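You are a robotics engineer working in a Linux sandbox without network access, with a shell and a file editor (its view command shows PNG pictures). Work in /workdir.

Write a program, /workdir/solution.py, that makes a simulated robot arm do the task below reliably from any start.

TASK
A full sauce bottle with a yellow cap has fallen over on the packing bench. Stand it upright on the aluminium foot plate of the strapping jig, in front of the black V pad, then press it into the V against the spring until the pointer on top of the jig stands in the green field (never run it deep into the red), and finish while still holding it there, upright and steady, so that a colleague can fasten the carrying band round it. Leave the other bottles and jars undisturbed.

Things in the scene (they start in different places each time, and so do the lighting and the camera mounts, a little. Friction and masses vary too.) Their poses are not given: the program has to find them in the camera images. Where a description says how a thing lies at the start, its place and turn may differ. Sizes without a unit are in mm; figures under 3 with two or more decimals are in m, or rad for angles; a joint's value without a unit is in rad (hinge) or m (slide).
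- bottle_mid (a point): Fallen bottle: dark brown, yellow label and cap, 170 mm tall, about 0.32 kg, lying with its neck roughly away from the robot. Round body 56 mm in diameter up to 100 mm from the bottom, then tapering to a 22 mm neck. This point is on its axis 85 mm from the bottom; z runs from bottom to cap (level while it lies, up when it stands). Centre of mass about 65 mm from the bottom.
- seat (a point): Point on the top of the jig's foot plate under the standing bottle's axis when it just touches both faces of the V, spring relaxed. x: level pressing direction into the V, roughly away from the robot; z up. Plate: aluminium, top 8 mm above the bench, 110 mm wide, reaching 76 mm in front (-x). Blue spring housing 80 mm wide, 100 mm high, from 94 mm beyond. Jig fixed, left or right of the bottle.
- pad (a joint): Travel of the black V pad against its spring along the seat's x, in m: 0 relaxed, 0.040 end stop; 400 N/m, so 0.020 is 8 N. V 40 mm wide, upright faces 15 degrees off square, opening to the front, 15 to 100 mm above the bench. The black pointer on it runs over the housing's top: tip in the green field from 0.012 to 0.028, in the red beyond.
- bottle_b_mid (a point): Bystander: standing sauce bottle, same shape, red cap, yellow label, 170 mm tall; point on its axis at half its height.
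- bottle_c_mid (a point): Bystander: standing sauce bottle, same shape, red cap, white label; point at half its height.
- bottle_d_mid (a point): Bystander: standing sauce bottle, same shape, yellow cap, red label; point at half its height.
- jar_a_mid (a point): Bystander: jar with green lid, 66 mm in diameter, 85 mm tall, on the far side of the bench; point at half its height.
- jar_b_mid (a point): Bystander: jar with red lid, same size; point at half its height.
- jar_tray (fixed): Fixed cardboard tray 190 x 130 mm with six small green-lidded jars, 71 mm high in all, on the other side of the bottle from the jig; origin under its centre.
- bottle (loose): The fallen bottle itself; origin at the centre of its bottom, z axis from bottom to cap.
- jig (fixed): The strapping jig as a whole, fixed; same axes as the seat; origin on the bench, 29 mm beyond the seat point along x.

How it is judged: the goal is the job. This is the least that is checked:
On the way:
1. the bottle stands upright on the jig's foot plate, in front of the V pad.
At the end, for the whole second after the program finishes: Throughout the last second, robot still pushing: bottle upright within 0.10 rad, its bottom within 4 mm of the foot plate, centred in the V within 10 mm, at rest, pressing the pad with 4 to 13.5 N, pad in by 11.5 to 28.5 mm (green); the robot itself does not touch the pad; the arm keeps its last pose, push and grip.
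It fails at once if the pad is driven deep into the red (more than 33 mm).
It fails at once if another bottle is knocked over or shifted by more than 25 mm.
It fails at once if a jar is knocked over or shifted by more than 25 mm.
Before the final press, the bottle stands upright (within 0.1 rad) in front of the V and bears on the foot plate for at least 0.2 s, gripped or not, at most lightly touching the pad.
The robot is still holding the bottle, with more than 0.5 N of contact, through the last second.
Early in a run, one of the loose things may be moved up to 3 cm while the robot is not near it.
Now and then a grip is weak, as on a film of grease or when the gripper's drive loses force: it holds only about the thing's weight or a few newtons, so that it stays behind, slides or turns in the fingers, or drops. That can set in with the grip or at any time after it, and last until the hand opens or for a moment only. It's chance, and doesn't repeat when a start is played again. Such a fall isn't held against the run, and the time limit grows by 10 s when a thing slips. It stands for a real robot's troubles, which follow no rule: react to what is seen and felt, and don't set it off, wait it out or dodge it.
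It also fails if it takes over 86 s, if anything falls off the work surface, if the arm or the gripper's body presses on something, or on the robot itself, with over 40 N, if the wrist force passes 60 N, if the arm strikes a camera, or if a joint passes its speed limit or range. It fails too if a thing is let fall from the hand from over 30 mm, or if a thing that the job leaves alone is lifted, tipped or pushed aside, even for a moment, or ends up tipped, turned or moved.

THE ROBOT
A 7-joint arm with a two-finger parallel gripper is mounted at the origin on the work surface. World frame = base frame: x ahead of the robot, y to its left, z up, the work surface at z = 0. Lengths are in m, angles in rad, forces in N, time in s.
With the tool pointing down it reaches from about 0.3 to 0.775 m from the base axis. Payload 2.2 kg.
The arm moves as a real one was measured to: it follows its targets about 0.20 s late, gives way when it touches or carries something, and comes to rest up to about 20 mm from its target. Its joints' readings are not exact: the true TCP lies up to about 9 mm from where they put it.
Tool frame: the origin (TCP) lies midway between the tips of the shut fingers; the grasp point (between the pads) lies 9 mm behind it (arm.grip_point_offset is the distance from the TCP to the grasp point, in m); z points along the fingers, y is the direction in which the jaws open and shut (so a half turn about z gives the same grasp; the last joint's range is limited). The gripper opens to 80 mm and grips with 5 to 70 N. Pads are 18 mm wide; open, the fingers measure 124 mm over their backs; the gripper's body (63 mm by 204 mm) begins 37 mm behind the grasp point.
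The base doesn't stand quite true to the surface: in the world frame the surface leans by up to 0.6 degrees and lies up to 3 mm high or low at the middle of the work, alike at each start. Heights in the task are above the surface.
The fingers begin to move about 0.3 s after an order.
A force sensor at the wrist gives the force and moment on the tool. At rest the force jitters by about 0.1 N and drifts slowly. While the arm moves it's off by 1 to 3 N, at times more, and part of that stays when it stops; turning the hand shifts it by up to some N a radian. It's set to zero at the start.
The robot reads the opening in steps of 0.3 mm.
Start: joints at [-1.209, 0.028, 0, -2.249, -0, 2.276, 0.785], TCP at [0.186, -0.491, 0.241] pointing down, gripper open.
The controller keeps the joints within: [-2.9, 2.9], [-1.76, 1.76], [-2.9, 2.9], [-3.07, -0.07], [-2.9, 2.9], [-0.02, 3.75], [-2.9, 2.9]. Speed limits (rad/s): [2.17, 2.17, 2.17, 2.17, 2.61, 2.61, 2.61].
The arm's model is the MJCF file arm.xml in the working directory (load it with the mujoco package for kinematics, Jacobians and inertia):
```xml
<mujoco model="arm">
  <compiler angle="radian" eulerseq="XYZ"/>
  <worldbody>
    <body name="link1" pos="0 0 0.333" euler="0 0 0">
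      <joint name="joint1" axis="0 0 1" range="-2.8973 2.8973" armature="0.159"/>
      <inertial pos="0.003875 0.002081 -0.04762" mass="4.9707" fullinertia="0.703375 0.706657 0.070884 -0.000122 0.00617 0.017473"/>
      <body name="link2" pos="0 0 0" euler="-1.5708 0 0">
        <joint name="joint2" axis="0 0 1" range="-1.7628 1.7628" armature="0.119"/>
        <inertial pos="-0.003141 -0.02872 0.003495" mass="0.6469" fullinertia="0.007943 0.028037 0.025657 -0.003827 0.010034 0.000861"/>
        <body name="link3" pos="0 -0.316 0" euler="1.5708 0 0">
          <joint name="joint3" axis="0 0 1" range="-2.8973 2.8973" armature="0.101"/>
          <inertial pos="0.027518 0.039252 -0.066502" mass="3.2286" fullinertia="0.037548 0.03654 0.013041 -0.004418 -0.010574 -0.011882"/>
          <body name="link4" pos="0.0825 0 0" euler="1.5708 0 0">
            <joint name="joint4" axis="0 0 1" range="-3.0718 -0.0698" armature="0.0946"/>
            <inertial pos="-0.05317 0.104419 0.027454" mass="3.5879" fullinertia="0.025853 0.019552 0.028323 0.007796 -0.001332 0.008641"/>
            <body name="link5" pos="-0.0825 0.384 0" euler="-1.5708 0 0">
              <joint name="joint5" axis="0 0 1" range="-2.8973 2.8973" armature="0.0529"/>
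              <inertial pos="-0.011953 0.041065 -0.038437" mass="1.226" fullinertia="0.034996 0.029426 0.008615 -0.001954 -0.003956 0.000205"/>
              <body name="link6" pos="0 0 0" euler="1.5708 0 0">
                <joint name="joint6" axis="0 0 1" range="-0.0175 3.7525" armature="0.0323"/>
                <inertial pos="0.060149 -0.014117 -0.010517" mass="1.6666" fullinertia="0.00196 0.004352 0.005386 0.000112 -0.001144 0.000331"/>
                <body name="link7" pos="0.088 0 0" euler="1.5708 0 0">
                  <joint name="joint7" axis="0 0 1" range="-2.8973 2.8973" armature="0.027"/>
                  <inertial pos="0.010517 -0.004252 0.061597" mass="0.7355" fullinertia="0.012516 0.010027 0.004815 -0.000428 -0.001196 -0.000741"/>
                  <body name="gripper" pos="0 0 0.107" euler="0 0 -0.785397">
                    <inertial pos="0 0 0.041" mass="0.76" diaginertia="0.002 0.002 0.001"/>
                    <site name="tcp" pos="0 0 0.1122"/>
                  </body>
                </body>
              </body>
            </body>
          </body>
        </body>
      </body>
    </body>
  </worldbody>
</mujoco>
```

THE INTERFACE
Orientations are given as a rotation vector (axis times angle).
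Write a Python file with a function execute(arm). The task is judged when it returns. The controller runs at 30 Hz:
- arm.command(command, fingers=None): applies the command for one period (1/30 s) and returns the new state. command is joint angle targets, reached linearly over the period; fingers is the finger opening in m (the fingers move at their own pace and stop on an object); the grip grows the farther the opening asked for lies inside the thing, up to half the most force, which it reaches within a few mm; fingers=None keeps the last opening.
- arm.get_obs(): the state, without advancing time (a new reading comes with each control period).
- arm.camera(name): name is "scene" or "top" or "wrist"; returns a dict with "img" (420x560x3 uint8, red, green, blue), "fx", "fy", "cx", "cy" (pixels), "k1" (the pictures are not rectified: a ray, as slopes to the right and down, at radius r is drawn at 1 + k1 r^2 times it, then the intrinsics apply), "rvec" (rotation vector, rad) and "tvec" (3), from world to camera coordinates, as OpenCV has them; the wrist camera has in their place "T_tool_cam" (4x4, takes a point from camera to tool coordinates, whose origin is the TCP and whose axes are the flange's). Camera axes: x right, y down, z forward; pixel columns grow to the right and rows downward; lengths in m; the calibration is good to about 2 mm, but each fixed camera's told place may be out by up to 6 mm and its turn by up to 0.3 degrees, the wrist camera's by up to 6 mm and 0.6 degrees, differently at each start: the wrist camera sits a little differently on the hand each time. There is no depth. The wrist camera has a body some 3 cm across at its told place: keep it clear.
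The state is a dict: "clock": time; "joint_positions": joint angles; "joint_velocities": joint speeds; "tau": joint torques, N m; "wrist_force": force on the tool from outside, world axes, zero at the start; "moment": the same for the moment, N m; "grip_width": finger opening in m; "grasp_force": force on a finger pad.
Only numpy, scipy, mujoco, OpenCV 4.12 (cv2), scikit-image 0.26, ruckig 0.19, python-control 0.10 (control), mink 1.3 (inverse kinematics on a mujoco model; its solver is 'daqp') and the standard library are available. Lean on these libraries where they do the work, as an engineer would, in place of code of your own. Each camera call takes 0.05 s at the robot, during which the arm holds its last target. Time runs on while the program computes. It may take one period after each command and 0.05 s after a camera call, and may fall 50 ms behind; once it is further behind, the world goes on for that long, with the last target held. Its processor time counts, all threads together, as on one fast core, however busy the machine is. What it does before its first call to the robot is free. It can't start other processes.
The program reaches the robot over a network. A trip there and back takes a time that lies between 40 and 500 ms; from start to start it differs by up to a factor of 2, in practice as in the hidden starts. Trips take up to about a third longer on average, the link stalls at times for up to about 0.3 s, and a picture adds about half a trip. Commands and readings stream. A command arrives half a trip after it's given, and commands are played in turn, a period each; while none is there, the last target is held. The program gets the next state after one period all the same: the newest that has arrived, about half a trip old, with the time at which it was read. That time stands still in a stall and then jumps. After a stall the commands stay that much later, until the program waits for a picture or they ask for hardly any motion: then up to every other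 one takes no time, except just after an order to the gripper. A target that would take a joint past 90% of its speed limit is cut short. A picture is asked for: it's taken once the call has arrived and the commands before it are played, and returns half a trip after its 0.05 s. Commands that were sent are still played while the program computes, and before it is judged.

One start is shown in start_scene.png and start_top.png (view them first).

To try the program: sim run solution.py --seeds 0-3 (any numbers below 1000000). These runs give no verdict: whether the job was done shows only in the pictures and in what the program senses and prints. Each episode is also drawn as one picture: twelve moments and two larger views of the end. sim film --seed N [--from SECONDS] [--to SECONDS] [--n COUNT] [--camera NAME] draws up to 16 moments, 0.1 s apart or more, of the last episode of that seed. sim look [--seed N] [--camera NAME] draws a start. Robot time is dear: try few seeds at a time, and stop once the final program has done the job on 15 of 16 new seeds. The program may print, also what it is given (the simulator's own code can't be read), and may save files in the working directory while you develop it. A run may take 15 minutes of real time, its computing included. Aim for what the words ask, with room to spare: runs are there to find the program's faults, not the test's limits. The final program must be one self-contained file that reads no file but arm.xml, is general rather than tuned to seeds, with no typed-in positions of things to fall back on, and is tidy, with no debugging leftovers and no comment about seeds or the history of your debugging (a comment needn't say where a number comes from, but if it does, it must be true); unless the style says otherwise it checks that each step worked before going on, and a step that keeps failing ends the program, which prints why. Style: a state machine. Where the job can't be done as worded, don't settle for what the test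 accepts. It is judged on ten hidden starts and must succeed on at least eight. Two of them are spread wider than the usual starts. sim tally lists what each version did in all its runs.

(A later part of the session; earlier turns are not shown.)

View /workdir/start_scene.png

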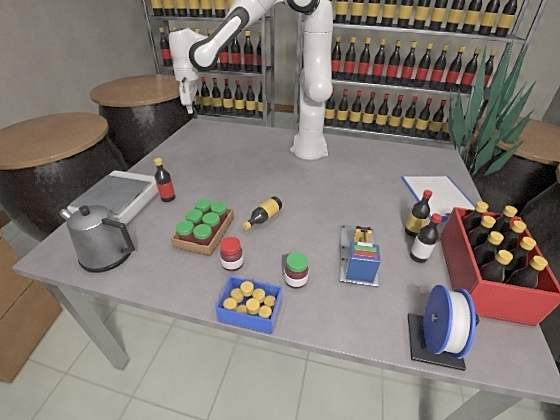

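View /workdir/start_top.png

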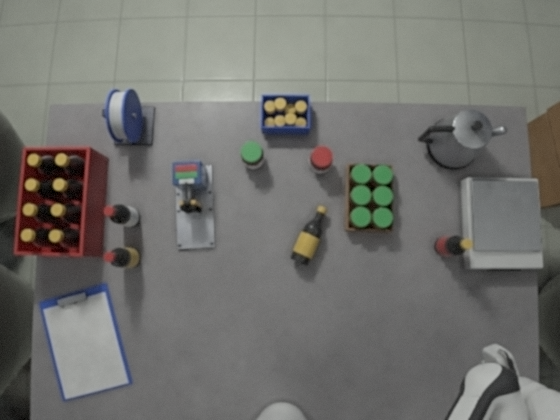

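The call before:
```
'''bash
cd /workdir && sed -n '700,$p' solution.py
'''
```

```text
        stiffness = np.diag(self.JOINT_STIFFNESS) + flange.T * self.FLANGE_STIFFNESS @ flange
        torque = self.FRICTION * sliding + weight[2] * self.EXTRA_WEIGHT + force @ pads[:3]
        return np.linalg.solve(stiffness, torque)


# ---------------------------------------------------------------- motion

class Driver:
    """Streams smooth paths to the arm and brings it to rest where it was asked to be."""

    FORCE_LIMIT = 22.0
    JOINT_SPEED = 1.4

    def __init__(self, arm, kinematics):
        self.arm, self.kinematics = arm, kinematics
        self.obs = arm.get_obs()
        self.q = np.array(self.obs["joint_positions"])
        self.trim = np.zeros(7)
        self.aim = self.q.copy()
        self.sliding = np.zeros(7)
        self.force = np.zeros(3)
        self.fingers = None
        self.picture_times = []

    @property
    def tool(self):
        """The tool's pose by the joint readings."""
        return self.kinematics.tool(self.obs["joint_positions"])

    @property
    def width(self):
        return self.obs["grip_width"]

    @property
    def delay(self):
        """The time from a command to the reading that shows it."""
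        return (np.median(self.picture_times) - 0.05) / 1.4 + 0.2

    def picture(self, name):
        before = self.obs["clock"]
        shot = self.arm.camera(name)
        self.obs = self.arm.get_obs()
        if len(self.picture_times) < 3:
            self.picture_times.append(self.obs["clock"] - before)
        return shot

    def tick(self):
        aim = self.q + self.trim
        self.sliding = np.clip(self.sliding + (aim - self.aim) / 0.002, -1, 1)
        self.aim = aim
        self.obs = self.arm.command(aim + self.kinematics.lead(self.q, self.sliding, self.force), self.fingers)

    def wait_until_steady(self, least, is_steady):
        for _ in range(int(least / PERIOD)):
            self.tick()
        steady = 0
        for _ in range(int(2.5 / PERIOD)):
            before = self.obs
            self.tick()
            if self.obs["clock"] > before["clock"]:
                steady = steady + 1 if is_steady(before, self.obs) else 0
            if steady >= 3:
                return

    def settle(self):
        self.wait_until_steady(self.delay, lambda _, obs: np.abs(obs["joint_velocities"]).max() < 0.012)

    def felt_force(self):
        readings = []
        for _ in range(4):
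            self.tick()
            readings.append(self.obs["wrist_force"])
        return np.mean(readings, axis=0)

    def set_fingers(self, opening):
        self.fingers = opening
        self.wait_until_steady(self.delay + 0.35,
                               lambda before, obs: abs(obs["grip_width"] - before["grip_width"]) < 0.2 * MM)

    def follow(self, path, steps, speed, force=None, stop_if=None):
        """Run along joint waypoints that lie the given steps apart, blending to a new force.

        Returns False if stop_if(obs) cut the motion short.
        """
        marks = np.append(0, np.cumsum(np.maximum(steps, 1e-5)))
        curve = CubicSpline(marks, path, bc_type="natural")
        speed = min(speed, self.JOINT_SPEED / max(np.abs(curve(np.linspace(0, marks[-1], 200), 1)).max(), 1e-6))
        forces = self.force, self.force if force is None else force
        timing, goal, now = ruckig.Ruckig(1, PERIOD), ruckig.InputParameter(1), ruckig.OutputParameter(1)
        goal.current_position, goal.target_position = [0.0], [marks[-1]]
        goal.max_velocity, goal.max_acceleration, goal.max_jerk = [speed], [speed / 0.35], [speed / 0.07]
        goal.minimum_duration = 0.4
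        working, stopped, blocked = True, False, False
        while working:
            working = timing.update(goal, now) == ruckig.Result.Working
            now.pass_to_input(goal)
            done = np.clip(now.new_position[0], 0, marks[-1])
            self.q = curve(done)
            self.force = forces[0] + (forces[1] - forces[0]) * done / marks[-1]
            self.tick()
            blocked = blocked or np.linalg.norm(self.obs["wrist_force"]) > self.FORCE_LIMIT
            if not stopped and (blocked or (stop_if is not None and stop_if(self.obs))):
                stopped = True
                goal.control_interface, goal.minimum_duration = ruckig.ControlInterface.Velocity, None
        if blocked:
            self.yield_to_contact()
            raise StepFailed("the hand ran into something")
        self.settle()
        return not stopped

    def yield_to_contact(self):
        for q in np.linspace(self.q, self.obs["joint_positions"], 8):
            self.q = q
            self.tick()
        self.settle()

    def move_joints(self, path, stop_if=None):
        return self.follow(path, np.abs(np.diff(path, axis=0)).max(1), self.JOINT_SPEED, stop_if=stop_if)

    def move_straight(self, tools, speed, force=None, stop_if=None):
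        """Take the tool along straight lines through poses given in the frame of the joint readings."""
        path, steps = [self.q], []
        start = self.kinematics.tool(self.q)
        for end in tools:
            turn = Rotation.from_matrix(start.R.T @ end.R).as_rotvec()
            length = max(np.linalg.norm(end.p - start.p), 0.15 * np.linalg.norm(turn))
            count = int(length / (15 * MM)) + 1
            for share in np.arange(1, count + 1) / count:
                q = self.kinematics.solve(turned(start, share * turn).moved(share * (end.p - start.p)), path[-1])
                if q is None:
                    raise StepFailed("the arm cannot reach along the line")
                steps.append(max(length / count, speed * np.abs(q - path[-1]).max()))
                path.append(q)
            start = end
        return self.follow(np.array(path), steps, speed, force, stop_if)

    def trim_to(self, tolerance):
        """Take out what is left of the error at rest; only for a hand that touches nothing."""
        for _ in range(2):
            if np.linalg.norm(self.tool.p - self.kinematics.tool(self.q).p) < tolerance:
                return
            error = self.q - self.obs["joint_positions"]
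            error = np.clip(error * (np.abs(error) > 0.001), -0.02, 0.02)
            for _ in range(6):
                self.trim = self.trim + 0.8 * error / 6
                self.tick()
            self.settle()


# ---------------------------------------------------------------- the job

class State(Enum):
    SURVEY = auto()
    APPROACH = auto()
    INSPECT = auto()
    GRASP = auto()
    LIFT = auto()
    TURN = auto()
    ALIGN = auto()
    SET_DOWN = auto()
    CHECK_STANDING = auto()
    PRESS = auto()
    VERIFY = auto()
    BACK_OFF = auto()
    PUT_DOWN = auto()
    RELEASE = auto()
    LOCATE = auto()
    PARK = auto()
    DONE = auto()


class Job:
    """The state machine: each state is the method of its name and returns the next state.

    All poses are kept in the frame in which the top camera sees the bench.  self.offset takes
    the joint readings' frame to it and is measured anew wherever the hand works.
    """

    RETRY_FROM = {State.APPROACH: State.LOCATE, State.INSPECT: State.LOCATE, State.GRASP: State.RELEASE,
                  State.LIFT: State.PUT_DOWN, State.SET_DOWN: State.TURN, State.PRESS: State.BACK_OFF,
                  State.ALIGN: State.PUT_DOWN, State.CHECK_STANDING: State.PUT_DOWN,
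                  State.VERIFY: State.BACK_OFF, State.LOCATE: State.PARK}
    MOST_FAILURES, MOST_VISITS = 3, 7
    STANDOFF = 15 * MM
    TRAVEL = 20 * MM

    def __init__(self, arm):
        self.kinematics = Kinematics()
        self.driver = Driver(arm, self.kinematics)
        self.park_q = self.driver.q.copy()
        self.offset = np.zeros(3)
        self.grip = GRIP
        self.deepest_grip = GRIP.depth
        self.swing = 0.0

    def run(self):
        state = State.SURVEY
        visits, failures = Counter(), Counter()
        while state is not State.DONE:
            visits[state] += 1
            if visits[state] > self.MOST_VISITS:
                self.say(f"giving up: {state.name} keeps having to be repeated")
                return
            self.say(state.name)
            try:
                state = getattr(self, state.name.lower())()
            except StepFailed as why:
                failures[state] += 1
                if failures[state] >= self.MOST_FAILURES:
                    self.say(f"giving up: {state.name} keeps failing: {why}")
                    return
                self.say(f"{state.name} failed: {why}")
                state = self.RETRY_FROM.get(state, state)
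        self.say("done: the bottle is held in the V with the pointer in the green field")

    def say(self, text):
        print(f"{self.driver.obs['clock']:5.1f} s  {text}")

    # ---- seeing

    def top_view(self):
        return View(self.driver.picture("top"))

    def scene_view(self):
        view = View(self.driver.picture("scene"))
        view.pose = view.pose.moved(-self.scene_error)
        return view

    def wrist_view(self):
        """The wrist picture, with the camera's pose in the tool frame."""
        return View(self.driver.picture("wrist"), self.wrist_camera, self.wrist_neutral)

    def follow_bystanders(self, top):
        for place in find_standing_bottles(top):
            for known in self.bystanders:
                if np.linalg.norm(place - known) < 40 * MM:
                    known[:] = place

    def measure_grip(self, wrist, expected):
        """How the bottle sits in the hand if that is close to what is expected, or None."""
        for shifts in ([(0, 0)], itertools.product((-16, -8, 0, 8, 16), (-4, 2, 8))):
            fit = best_fit(fit_outline([wrist], held_outline, lambda x: [Grip(*x).pose],
                                       np.add(expected, [up * MM, deeper * MM, 0, 0, 0]),
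                                       [8 * MM, 4 * MM, 0.06, 2 * MM, 0.03], 5 * MM) for up, deeper in shifts)
            if fit.quality > 0.65:
                return Grip(*fit.x)
        return None

    def search_grip(self, wrist, top, scene):
        """How the bottle sits in the hand after a large slip, from all three cameras, or None."""
        tool = self.driver.tool

        def poses(x):
            in_hand = Grip(*x[:5]).pose
            return [in_hand] + [tool.then(in_hand).moved(x[5:])] * 2

        if self.holds_body():
            heights, leans = np.array([20, 45, 70, 100]) * MM, (0,)
        else:
            heights, leans = (self.height_by_width(),), (-0.35, 0, 0.35)
        starts = itertools.product(heights, GRIP.tilt + np.array([-0.6, -0.3, 0, 0.3, 0.6]), leans)
        fit = best_fit(fit_outline([wrist, top, scene], bottle_outline, poses,
                                   [height, GRIP.depth, tilt, 0, lean, *self.offset],
                                   [12 * MM, 5 * MM, 0.2, 4 * MM, 0.15] + [8 * MM] * 3, 20 * MM)
                       for height, tilt, lean in starts)
        if fit.quality < 0.5:
            return None
        return self.measure_grip(wrist, Grip(*fit.x[:5])) or Grip(*fit.x[:5])

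    def height_by_width(self):
        """Where on the shoulder or neck the pads must be, going by the opening."""
        if self.driver.width < 2 * CAP_RADIUS + 2 * MM:
            return NECK_GRIP.height
        return np.interp(self.driver.width / 2, PROFILE[-2:0:-1, 1], PROFILE[-2:0:-1, 0]) + 9 * MM

    def measure_held_bottle(self):
        """Update the grip, the bottle's pose and the offset; returns the top and scene views."""
        wrist, top, scene = self.wrist_view(), self.top_view(), self.scene_view()
        grip = self.measure_grip(wrist, self.grip) or self.search_grip(wrist, top, scene)
        if grip is None:
            raise StepFailed("the bottle is not to be made out in the hand")
        tool = self.driver.tool

        def bottle(x):
            return turned(tool, tool.R.T @ [*x[3:], 0]).then(grip.pose).moved(x[:3])

        for shifts in ([np.zeros(3)], 12 * MM * np.vstack([np.eye(3), -np.eye(3)])):
            fit = best_fit(fit_outline([top, scene], bottle_outline, lambda x: [bottle(x)] * 2,
                                       [*(self.offset + shift), 0, 0], [0.02] * 3 + [0.015] * 2, 20 * MM)
                           for shift in shifts)
            if fit.quality > 0.45:
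                self.grip, self.bottle, self.offset = grip, bottle(fit.x), fit.x[:3]
                return top, scene
        raise StepFailed("the fixed cameras do not show the bottle in the hand")

    def in_jig(self):
        """How far the bottle's body is beyond and beside the seat, and its bottom above the plate."""
        ahead, aside, _ = self.jig.inverse().apply(self.bottle.apply(GRIP.height * EZ))
        return np.array([ahead, aside, self.bottle.p[2] - PLATE_TOP])

    def at_jig(self):
        ahead, aside, _ = self.in_jig()
        return is_upright(self.bottle, 0.15) and -50 * MM < ahead < 8 * MM and abs(aside) < 15 * MM

    def has_bottle(self):
        return 18 * MM < self.driver.width < 60 * MM

    def holds_body(self):
        return abs(self.driver.width - 2 * BOTTLE_RADIUS) < 3 * MM

    def grip_is_firm(self):
        return self.holds_body() and self.driver.obs["grasp_force"] > 12

    def slip_watch(self):
        """A test of whether the fingers have closed in since now."""
        width = self.driver.width
        return lambda obs: obs["grip_width"] < width - 2.5 * MM

    # ---- planning

    def obstacles(self, pad=True, bottle=False):
        cylinders = [(0, 0, 0.11, 0.45)]  # the robot's own base
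        cylinders += [(*jar, JAR_RADIUS, JAR_HEIGHT) for jar in self.jars]
        for place in self.bystanders:
            cylinders += bottle_cylinders(place)
        boxes = [jig_box(self.jig, 94, 160, 40, 110)]
        if pad:
            boxes += pad_boxes(self.jig) + [jig_box(self.jig, 49, 94, 8, 110), jig_box(self.jig, -76, 165, 55, 8)]
        if self.tray is not None:
            boxes += [(self.tray, 95 * MM, 65 * MM, 45 * MM), (self.tray, 88 * MM, 58 * MM, TRAY_HEIGHT)]
        if bottle and is_upright(self.bottle, 0.5):
            cylinders += bottle_cylinders(self.bottle.p)
        elif bottle:
            cylinders += [(*self.bottle.apply(h * MM * EZ)[:2], 30 * MM, 58 * MM) for h in (20, 60, 100, 150)]
        return Obstacles(cylinders, boxes)

    def hand_shape(self, grip=None):
        """The hand in the tool frame: open, or shut on the bottle with the given grip."""
        parts = [PALM, spheres([self.wrist_camera.p], 20 * MM)]
        if grip is None:
            return np.vstack(parts + [finger_shape(OPENING)])
        return np.vstack(parts + [finger_shape(2 * BOTTLE_RADIUS), placed(grip.pose, BOTTLE_SHAPE)])

    def forearm(self, q):
        return self.kinematics.forearm(q) + np.append(self.offset, 0)

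    def for_arm(self, tool):
        return tool.moved(-self.offset)

    def tool_aimed_at(self):
        return self.kinematics.tool(self.driver.q).moved(self.offset)

    def go(self, tools, speed, force=None, stop_if=None):
< truncated lines 354-442 >
...ow + 0.03) | (path > high - 0.03)).any():
                continue
            room = []
            for q in path:
                body = placed(self.kinematics.tool(q).moved(self.offset), shape)
                body = np.vstack([body, self.forearm(q)])
                room.append(min(obstacles.clearance(body), lowest(body)))
            cost += (np.maximum(1 - np.array(room) / ((30 + 25 * bow[:, 0]) * MM), 0) ** 2).sum()
            if cost < best_cost:
                best_cost, best_path = cost, path
                best_room = min(room) - min(room[0] - 3 * MM, room[-1] - 3 * MM, 15 * MM)
        if best_room < 0:
            raise StepFailed("there is no clear path")
        return best_path

    def plan_carry(self, grip):
        """The path to a place near the seat that leaves room for the errors not yet measured."""
        seed = self.plan_press(grip)
        shape, obstacles, options = self.hand_shape(grip), self.obstacles(), []
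        low = grip.tool(self.bottle_at_jig(-self.STANDOFF, above=10 * MM))
        for back, aside, above in itertools.product((40, 60, 85), (0, -20, 20, -45, 45), (38, 70, 115)):
            tool = grip.tool(self.bottle_at_jig(-back * MM, aside * MM, above * MM))
            way_down = [obstacles.clearance(placed(tool.moved(share * (low.p - tool.p)), shape))
                        for share in (0, 0.3, 0.6, 0.85)]
            room = min(way_down[0], 32 * MM) + 2 * min(*way_down, 12 * MM)
            options.append((room - 0.1 * MM * (back + abs(aside) + above), tool))
        for _, tool in sorted(options, key=lambda option: -option[0])[:5]:
            with contextlib.suppress(StepFailed):
                return self.plan_transit(self.reach_for(tool, seed), shape, obstacles)
        raise StepFailed("there is no clear path to the jig")

    def reach_for(self, tool, seed):
        q = self.kinematics.solve(self.for_arm(tool), seed)
        if q is None:
            raise StepFailed("the pose is out of reach")
        return q

    # ---- states on the way

    def survey(self):
        """Find everything on the bench and calibrate the wrist and scene cameras."""
        top, scene, shot = self.top_view(), View(self.driver.picture("scene")), self.driver.picture("wrist")
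        self.wrist_camera = calibrate_wrist_camera(shot, self.driver.width)
        self.wrist_neutral = View(shot, self.wrist_camera).neutral
        self.jig = find_jig(top)
        self.scene_error = scene_camera_error(scene, self.jig)
        scene.pose = scene.pose.moved(-self.scene_error)
        self.bottle = find_lying_bottle(top)
        if self.bottle is None:
            raise StepFailed("the fallen bottle is not to be seen")
        self.jars, self.tray = find_jars_and_tray(top)
        self.bystanders = find_standing_bottles(top)
        self.earlier_scene = scene
        return State.APPROACH

    def approach(self):
        """Bring the open hand to where its camera sees the whole bottle."""
        q = self.plan_grasp()
        q = self.reach_for(backed_off(self.grasp_pose, self.look_distance), q)
        self.driver.fingers = OPENING
        self.driver.move_joints(self.plan_transit(q, self.hand_shape(), self.obstacles(bottle=True)))
        self.driver.trim_to(4 * MM)
        return State.INSPECT

    def inspect(self):
        """Catch up with whatever has been moved, and measure the bottle from the hand."""
        if self.earlier_scene is not None:
            scene = self.scene_view()
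            for jar in self.jars:
                jar += shift_between(self.earlier_scene, scene, np.append(jar, 60 * MM), 35 * MM)[:2]
            self.bottle = self.bottle.moved(
                shift_between(self.earlier_scene, scene, self.bottle.apply(70 * MM * EZ), 50 * MM))
            self.follow_bystanders(self.top_view())
            self.earlier_scene = None
        wrist = self.wrist_view()
        wrist.pose = self.driver.tool.moved(self.offset).then(wrist.pose)
        seen = refine_bottle(wrist, self.bottle)
        error = label_middle(self.bottle) - label_middle(seen)
        if np.linalg.norm(error[:2]) > 22 * MM:
            error[:2] = 0
        self.offset, self.bottle = self.offset + error, seen.moved(error)
        self.plan_grasp()
        tool = self.tool_aimed_at()
        aside = np.linalg.norm(np.cross(self.grasp_pose.p - tool.p, self.grasp_pose.axis))
        return State.APPROACH if aside > 45 * MM or angle_between(tool, self.grasp_pose) > 0.35 else State.GRASP

    def grasp(self):
        self.go([backed_off(self.grasp_pose, 50 * MM), self.grasp_pose], 0.09)
        self.driver.trim_to(2 * MM)
        self.hanging_force = self.driver.felt_force() - BOTTLE_WEIGHT * EZ
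        self.driver.set_fingers(0.0)
        if not self.grip_is_firm():
            raise StepFailed(f"the grip is {self.driver.width / MM:.0f} mm wide "
                             f"at {self.driver.obs['grasp_force']:.0f} N")
        return State.CHECK_STANDING if self.at_jig() else State.LIFT

    def lift(self):
        """Raise the bottle clear of its surroundings and check that it has come along."""
        self.driver.force = BOTTLE_WEIGHT * EZ
        tool = self.tool_aimed_at()
        raised = tool.moved(30 * MM * EZ) if is_upright(self.bottle, 0.5) else backed_off(tool, 70 * MM)
        self.go([raised], 0.1, stop_if=self.slip_watch())
        if not self.has_bottle():
            self.say("the bottle has stayed behind")
            return State.RELEASE
        grip = self.measure_grip(self.wrist_view(), self.grip)
        self.grip = grip or self.grip
        if grip is None or not grip.fit_for_pressing() or not self.grip_is_firm():
            raise StepFailed("the bottle is slipping")
        self.follow_bystanders(self.top_view())
        return State.TURN

    def turn(self):
        """Turn the bottle upright on the way to a place just above the foot plate."""
        if not self.holds_body():
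            self.grip = NECK_GRIP
        sag = 30 * MM - lowest(placed(self.tool_aimed_at(), self.hand_shape(self.grip)))
        self.driver.force = BOTTLE_WEIGHT * EZ
        if sag > 0:
            self.go([self.tool_aimed_at().moved((sag + 10 * MM) * EZ)], 0.1)
        slipped = self.slip_watch()
        if self.has_bottle():
            self.driver.move_joints(self.plan_carry(self.grip), stop_if=slipped)
        if not self.has_bottle():
            return self.lost("the bottle has dropped")
        if slipped(self.driver.obs):
            self.say("the bottle has slid in the fingers")
            return State.TURN
        self.driver.trim_to(4 * MM)
        return State.ALIGN

    def align(self):
        """Measure the hanging bottle against the jig."""
        if not self.has_bottle():
            return self.lost("the bottle has dropped")
        top, _ = self.measure_held_bottle()
        self.follow_bystanders(top)
        if self.in_jig()[2] < 3 * MM and is_upright(self.bottle, 0.1):
            return State.CHECK_STANDING
        if lowest(placed(self.bottle, BOTTLE_SHAPE)) < PLATE_TOP + 10 * MM:
            return State.TURN
        if not (-0.5 < self.grip.tilt < 0.8 and abs(self.grip.lean) < 0.5):
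            raise StepFailed("the bottle has turned too far in the fingers to be stood up")
        self.hanging_force = self.driver.felt_force()
        self.plan_press(self.grip)
        return State.SET_DOWN

    def support(self):
        """The force with which the bottle bears on what is under it."""
        return (self.driver.felt_force() - self.hanging_force)[2]

    def lower_until_supported(self, step, most):
        for _ in range(most):
            if self.support() > 1.8 or not self.has_bottle():
                return
            self.go([self.tool_aimed_at().moved(-step * EZ)], 0.03)
        raise StepFailed("the bottle finds no support")

    def set_down(self):
        """Stand the bottle on the plate, a little short of the V."""
        above = self.grip.tool(self.bottle_at_jig(-self.STANDOFF, above=10 * MM))
        if self.go([above], 0.06, stop_if=self.slip_watch()):
            self.driver.trim_to(2.5 * MM)
            self.go([above.moved(-10 * MM * EZ)], 0.025, force=np.zeros(3))
            self.lower_until_supported(3 * MM, 6)
        return State.CHECK_STANDING

    def check_standing(self):
        """Make sure that the bottle stands on the plate and that the grip will do for pressing."""
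        if not self.has_bottle():
            return self.lost("the bottle has slipped out")
        self.measure_held_bottle()
        if self.in_jig()[2] > 6 * MM or not is_upright(self.bottle, 0.2):
            return State.TURN
        if not (self.at_jig() and is_upright(self.bottle, 0.07) and self.grip.fit_for_pressing()
                and self.grip_is_firm()):
            self.say("the bottle needs a fresh grip")
            return State.RELEASE
        self.lower_until_supported(2 * MM, 4)
        self.travel = self.in_jig()[0]
        return State.PRESS

    def press(self):
        """Slide the bottle along the plate into the V and on against the spring."""
        ahead, aside = self.jig.R[:, 0], self.jig.R[:, 1]
        tool = self.tool_aimed_at().moved(-(self.in_jig()[1]) * aside)
        drag = 0.3 * BOTTLE_WEIGHT
        if self.travel < -2 * MM:
            self.go([tool.moved(-self.travel * ahead)], 0.03, force=drag * ahead)
        self.go([tool.moved((self.TRAVEL - self.travel) * ahead)], 0.02,
                force=(SPRING_RATE * self.TRAVEL + drag) * ahead,
                stop_if=lambda obs: (obs["wrist_force"] - self.hanging_force) @ ahead < -15)
        self.travel = self.TRAVEL
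        return State.VERIFY

    def verify(self):
        """Read the pointer and check the bottle's pose, the push and the grip."""
        if not self.has_bottle():
            self.say("the bottle has slipped out")
            return State.BACK_OFF
        top, scene = self.measure_held_bottle()
        ahead, aside, above = self.in_jig()
        readings = [r for r in (read_pointer(top, self.jig), read_pointer(scene, self.jig)) if r is not None]
        force = self.driver.felt_force() - self.hanging_force
        push = -force @ self.jig.R[:, 0]
        self.travel = np.median(readings + [ahead, push / SPRING_RATE])
        self.say(f"pad in by {self.travel / MM:.1f} mm (pointer {np.round(np.array(readings) / MM, 1)}, "
                 f"bottle {ahead / MM:.1f}), push {push:.1f} N, support {force[2]:.1f} N, "
                 f"{aside / MM:.1f} mm off centre, {above / MM:.1f} mm up, "
                 f"tilt {np.arccos(self.bottle.axis[2]):.3f} rad")
        if not (self.grip.fit_for_pressing() and self.grip_is_firm() and is_upright(self.bottle, 0.07)):
            self.say("the bottle has moved in the fingers")
            return State.BACK_OFF
        fingers = placed(self.grip.tool(self.bottle), finger_shape(2 * BOTTLE_RADIUS))
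        if Obstacles(boxes=pad_boxes(self.jig.moved(ahead * self.jig.R[:, 0]))).clearance(fingers) < 2 * MM:
            self.say("a finger is too close to the pad")
            self.deepest_grip = self.grip.depth
            return State.BACK_OFF
        if above > 2.5 * MM and force[2] < 1:
            self.go([self.tool_aimed_at().moved(-above * EZ)], 0.02)
            return State.VERIFY
        if abs(self.travel - self.TRAVEL) > 3 * MM or abs(aside) > 4.5 * MM:
            return State.PRESS
        if not 4.5 < push < 14:
            raise StepFailed("the push does not agree with the pad's travel")
        return State.DONE

    # ---- states that recover from a slip

    def lost(self, why):
        self.say(why)
        self.bottle = None
        return State.RELEASE

    def back_off(self):
        """Let the spring out before the hand opens."""
        ahead = self.jig.R[:, 0]
        self.go([self.tool_aimed_at().moved(-(self.travel + self.STANDOFF) * ahead)], 0.03, force=np.zeros(3))
        self.bottle = self.bottle_at_jig(-self.STANDOFF)
        return State.RELEASE

    def put_down(self):
        """Lower a badly held bottle on to the nearest free part of the bench."""
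        tool, shape, obstacles = self.tool_aimed_at(), self.hand_shape(self.grip), self.obstacles()
        if is_upright(tool.then(GRIP.pose), 0.8):
            drop = lowest(placed(tool, shape))
            shifts = sorted(itertools.product(np.arange(-0.12, 0.01, 0.03), np.arange(-0.21, 0.22, 0.03)),
                            key=np.linalg.norm)
            spots = (tool.moved([*shift, 0]) for shift in shifts)
            tool = next((spot for spot in spots
                         if obstacles.clearance(placed(spot.moved((25 * MM - drop) * EZ), shape)) > 30 * MM
                         and self.kinematics.solve(self.for_arm(spot), self.driver.q) is not None), tool)
            self.go([tool], 0.1)
            low = tool.moved((6 * MM - drop) * EZ)
        else:
            low = backed_off(self.grasp_pose, 3 * MM)
        self.hanging_force = self.driver.felt_force()
        self.go([low], 0.04, stop_if=lambda obs: (obs["wrist_force"] - self.hanging_force)[2] > 2.5)
        self.lower_until_supported(5 * MM, 8)
        self.bottle = None
        return State.RELEASE

    def release(self):
        """Open the hand and draw it away from the bottle."""
        self.driver.force, self.driver.trim = np.zeros(3), np.zeros(7)
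        self.driver.set_fingers(OPENING)
        if self.driver.width < OPENING - 5 * MM:
            raise StepFailed("the fingers do not open")
        tool = self.tool_aimed_at()
        for distance in (65 * MM, 45 * MM):
            if self.kinematics.solve(self.for_arm(backed_off(tool, distance)), self.driver.q) is not None:
                self.go([backed_off(tool, distance)], 0.1)
                break
        if self.bottle is None:
            return State.LOCATE
        if is_upright(self.bottle, 0.5):
            self.bottle = standing_pose(*(self.bottle.p + BOTTLE_LENGTH * EZ))
        return State.APPROACH

    def locate(self):
        """Find the bottle anew from above, lying or standing, once it has come to rest."""
        previous = None
        for _ in range(8):
            top = self.top_view()
            self.bottle = find_lying_bottle(top) or find_stood_bottle(top, self.scene_view(), self.bystanders)
            if self.bottle is None:
                raise StepFailed("the bottle is not to be seen")
            if previous is not None and np.linalg.norm(label_middle(self.bottle) - label_middle(previous)) < 3 * MM:
                return State.APPROACH
            previous = self.bottle
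        raise StepFailed("the bottle keeps rolling")

    def park(self):
        """Take the arm out of the top camera's sight, high over wherever the bottle may be."""
        self.go([self.tool_aimed_at().moved(max(0.24 - self.tool_aimed_at().p[2], 0) * EZ)], 0.2)
        self.driver.move_joints(self.plan_transit(self.park_q, self.hand_shape(), self.obstacles()))
        return State.LOCATE


def execute(arm):
    Job(arm).run()
```

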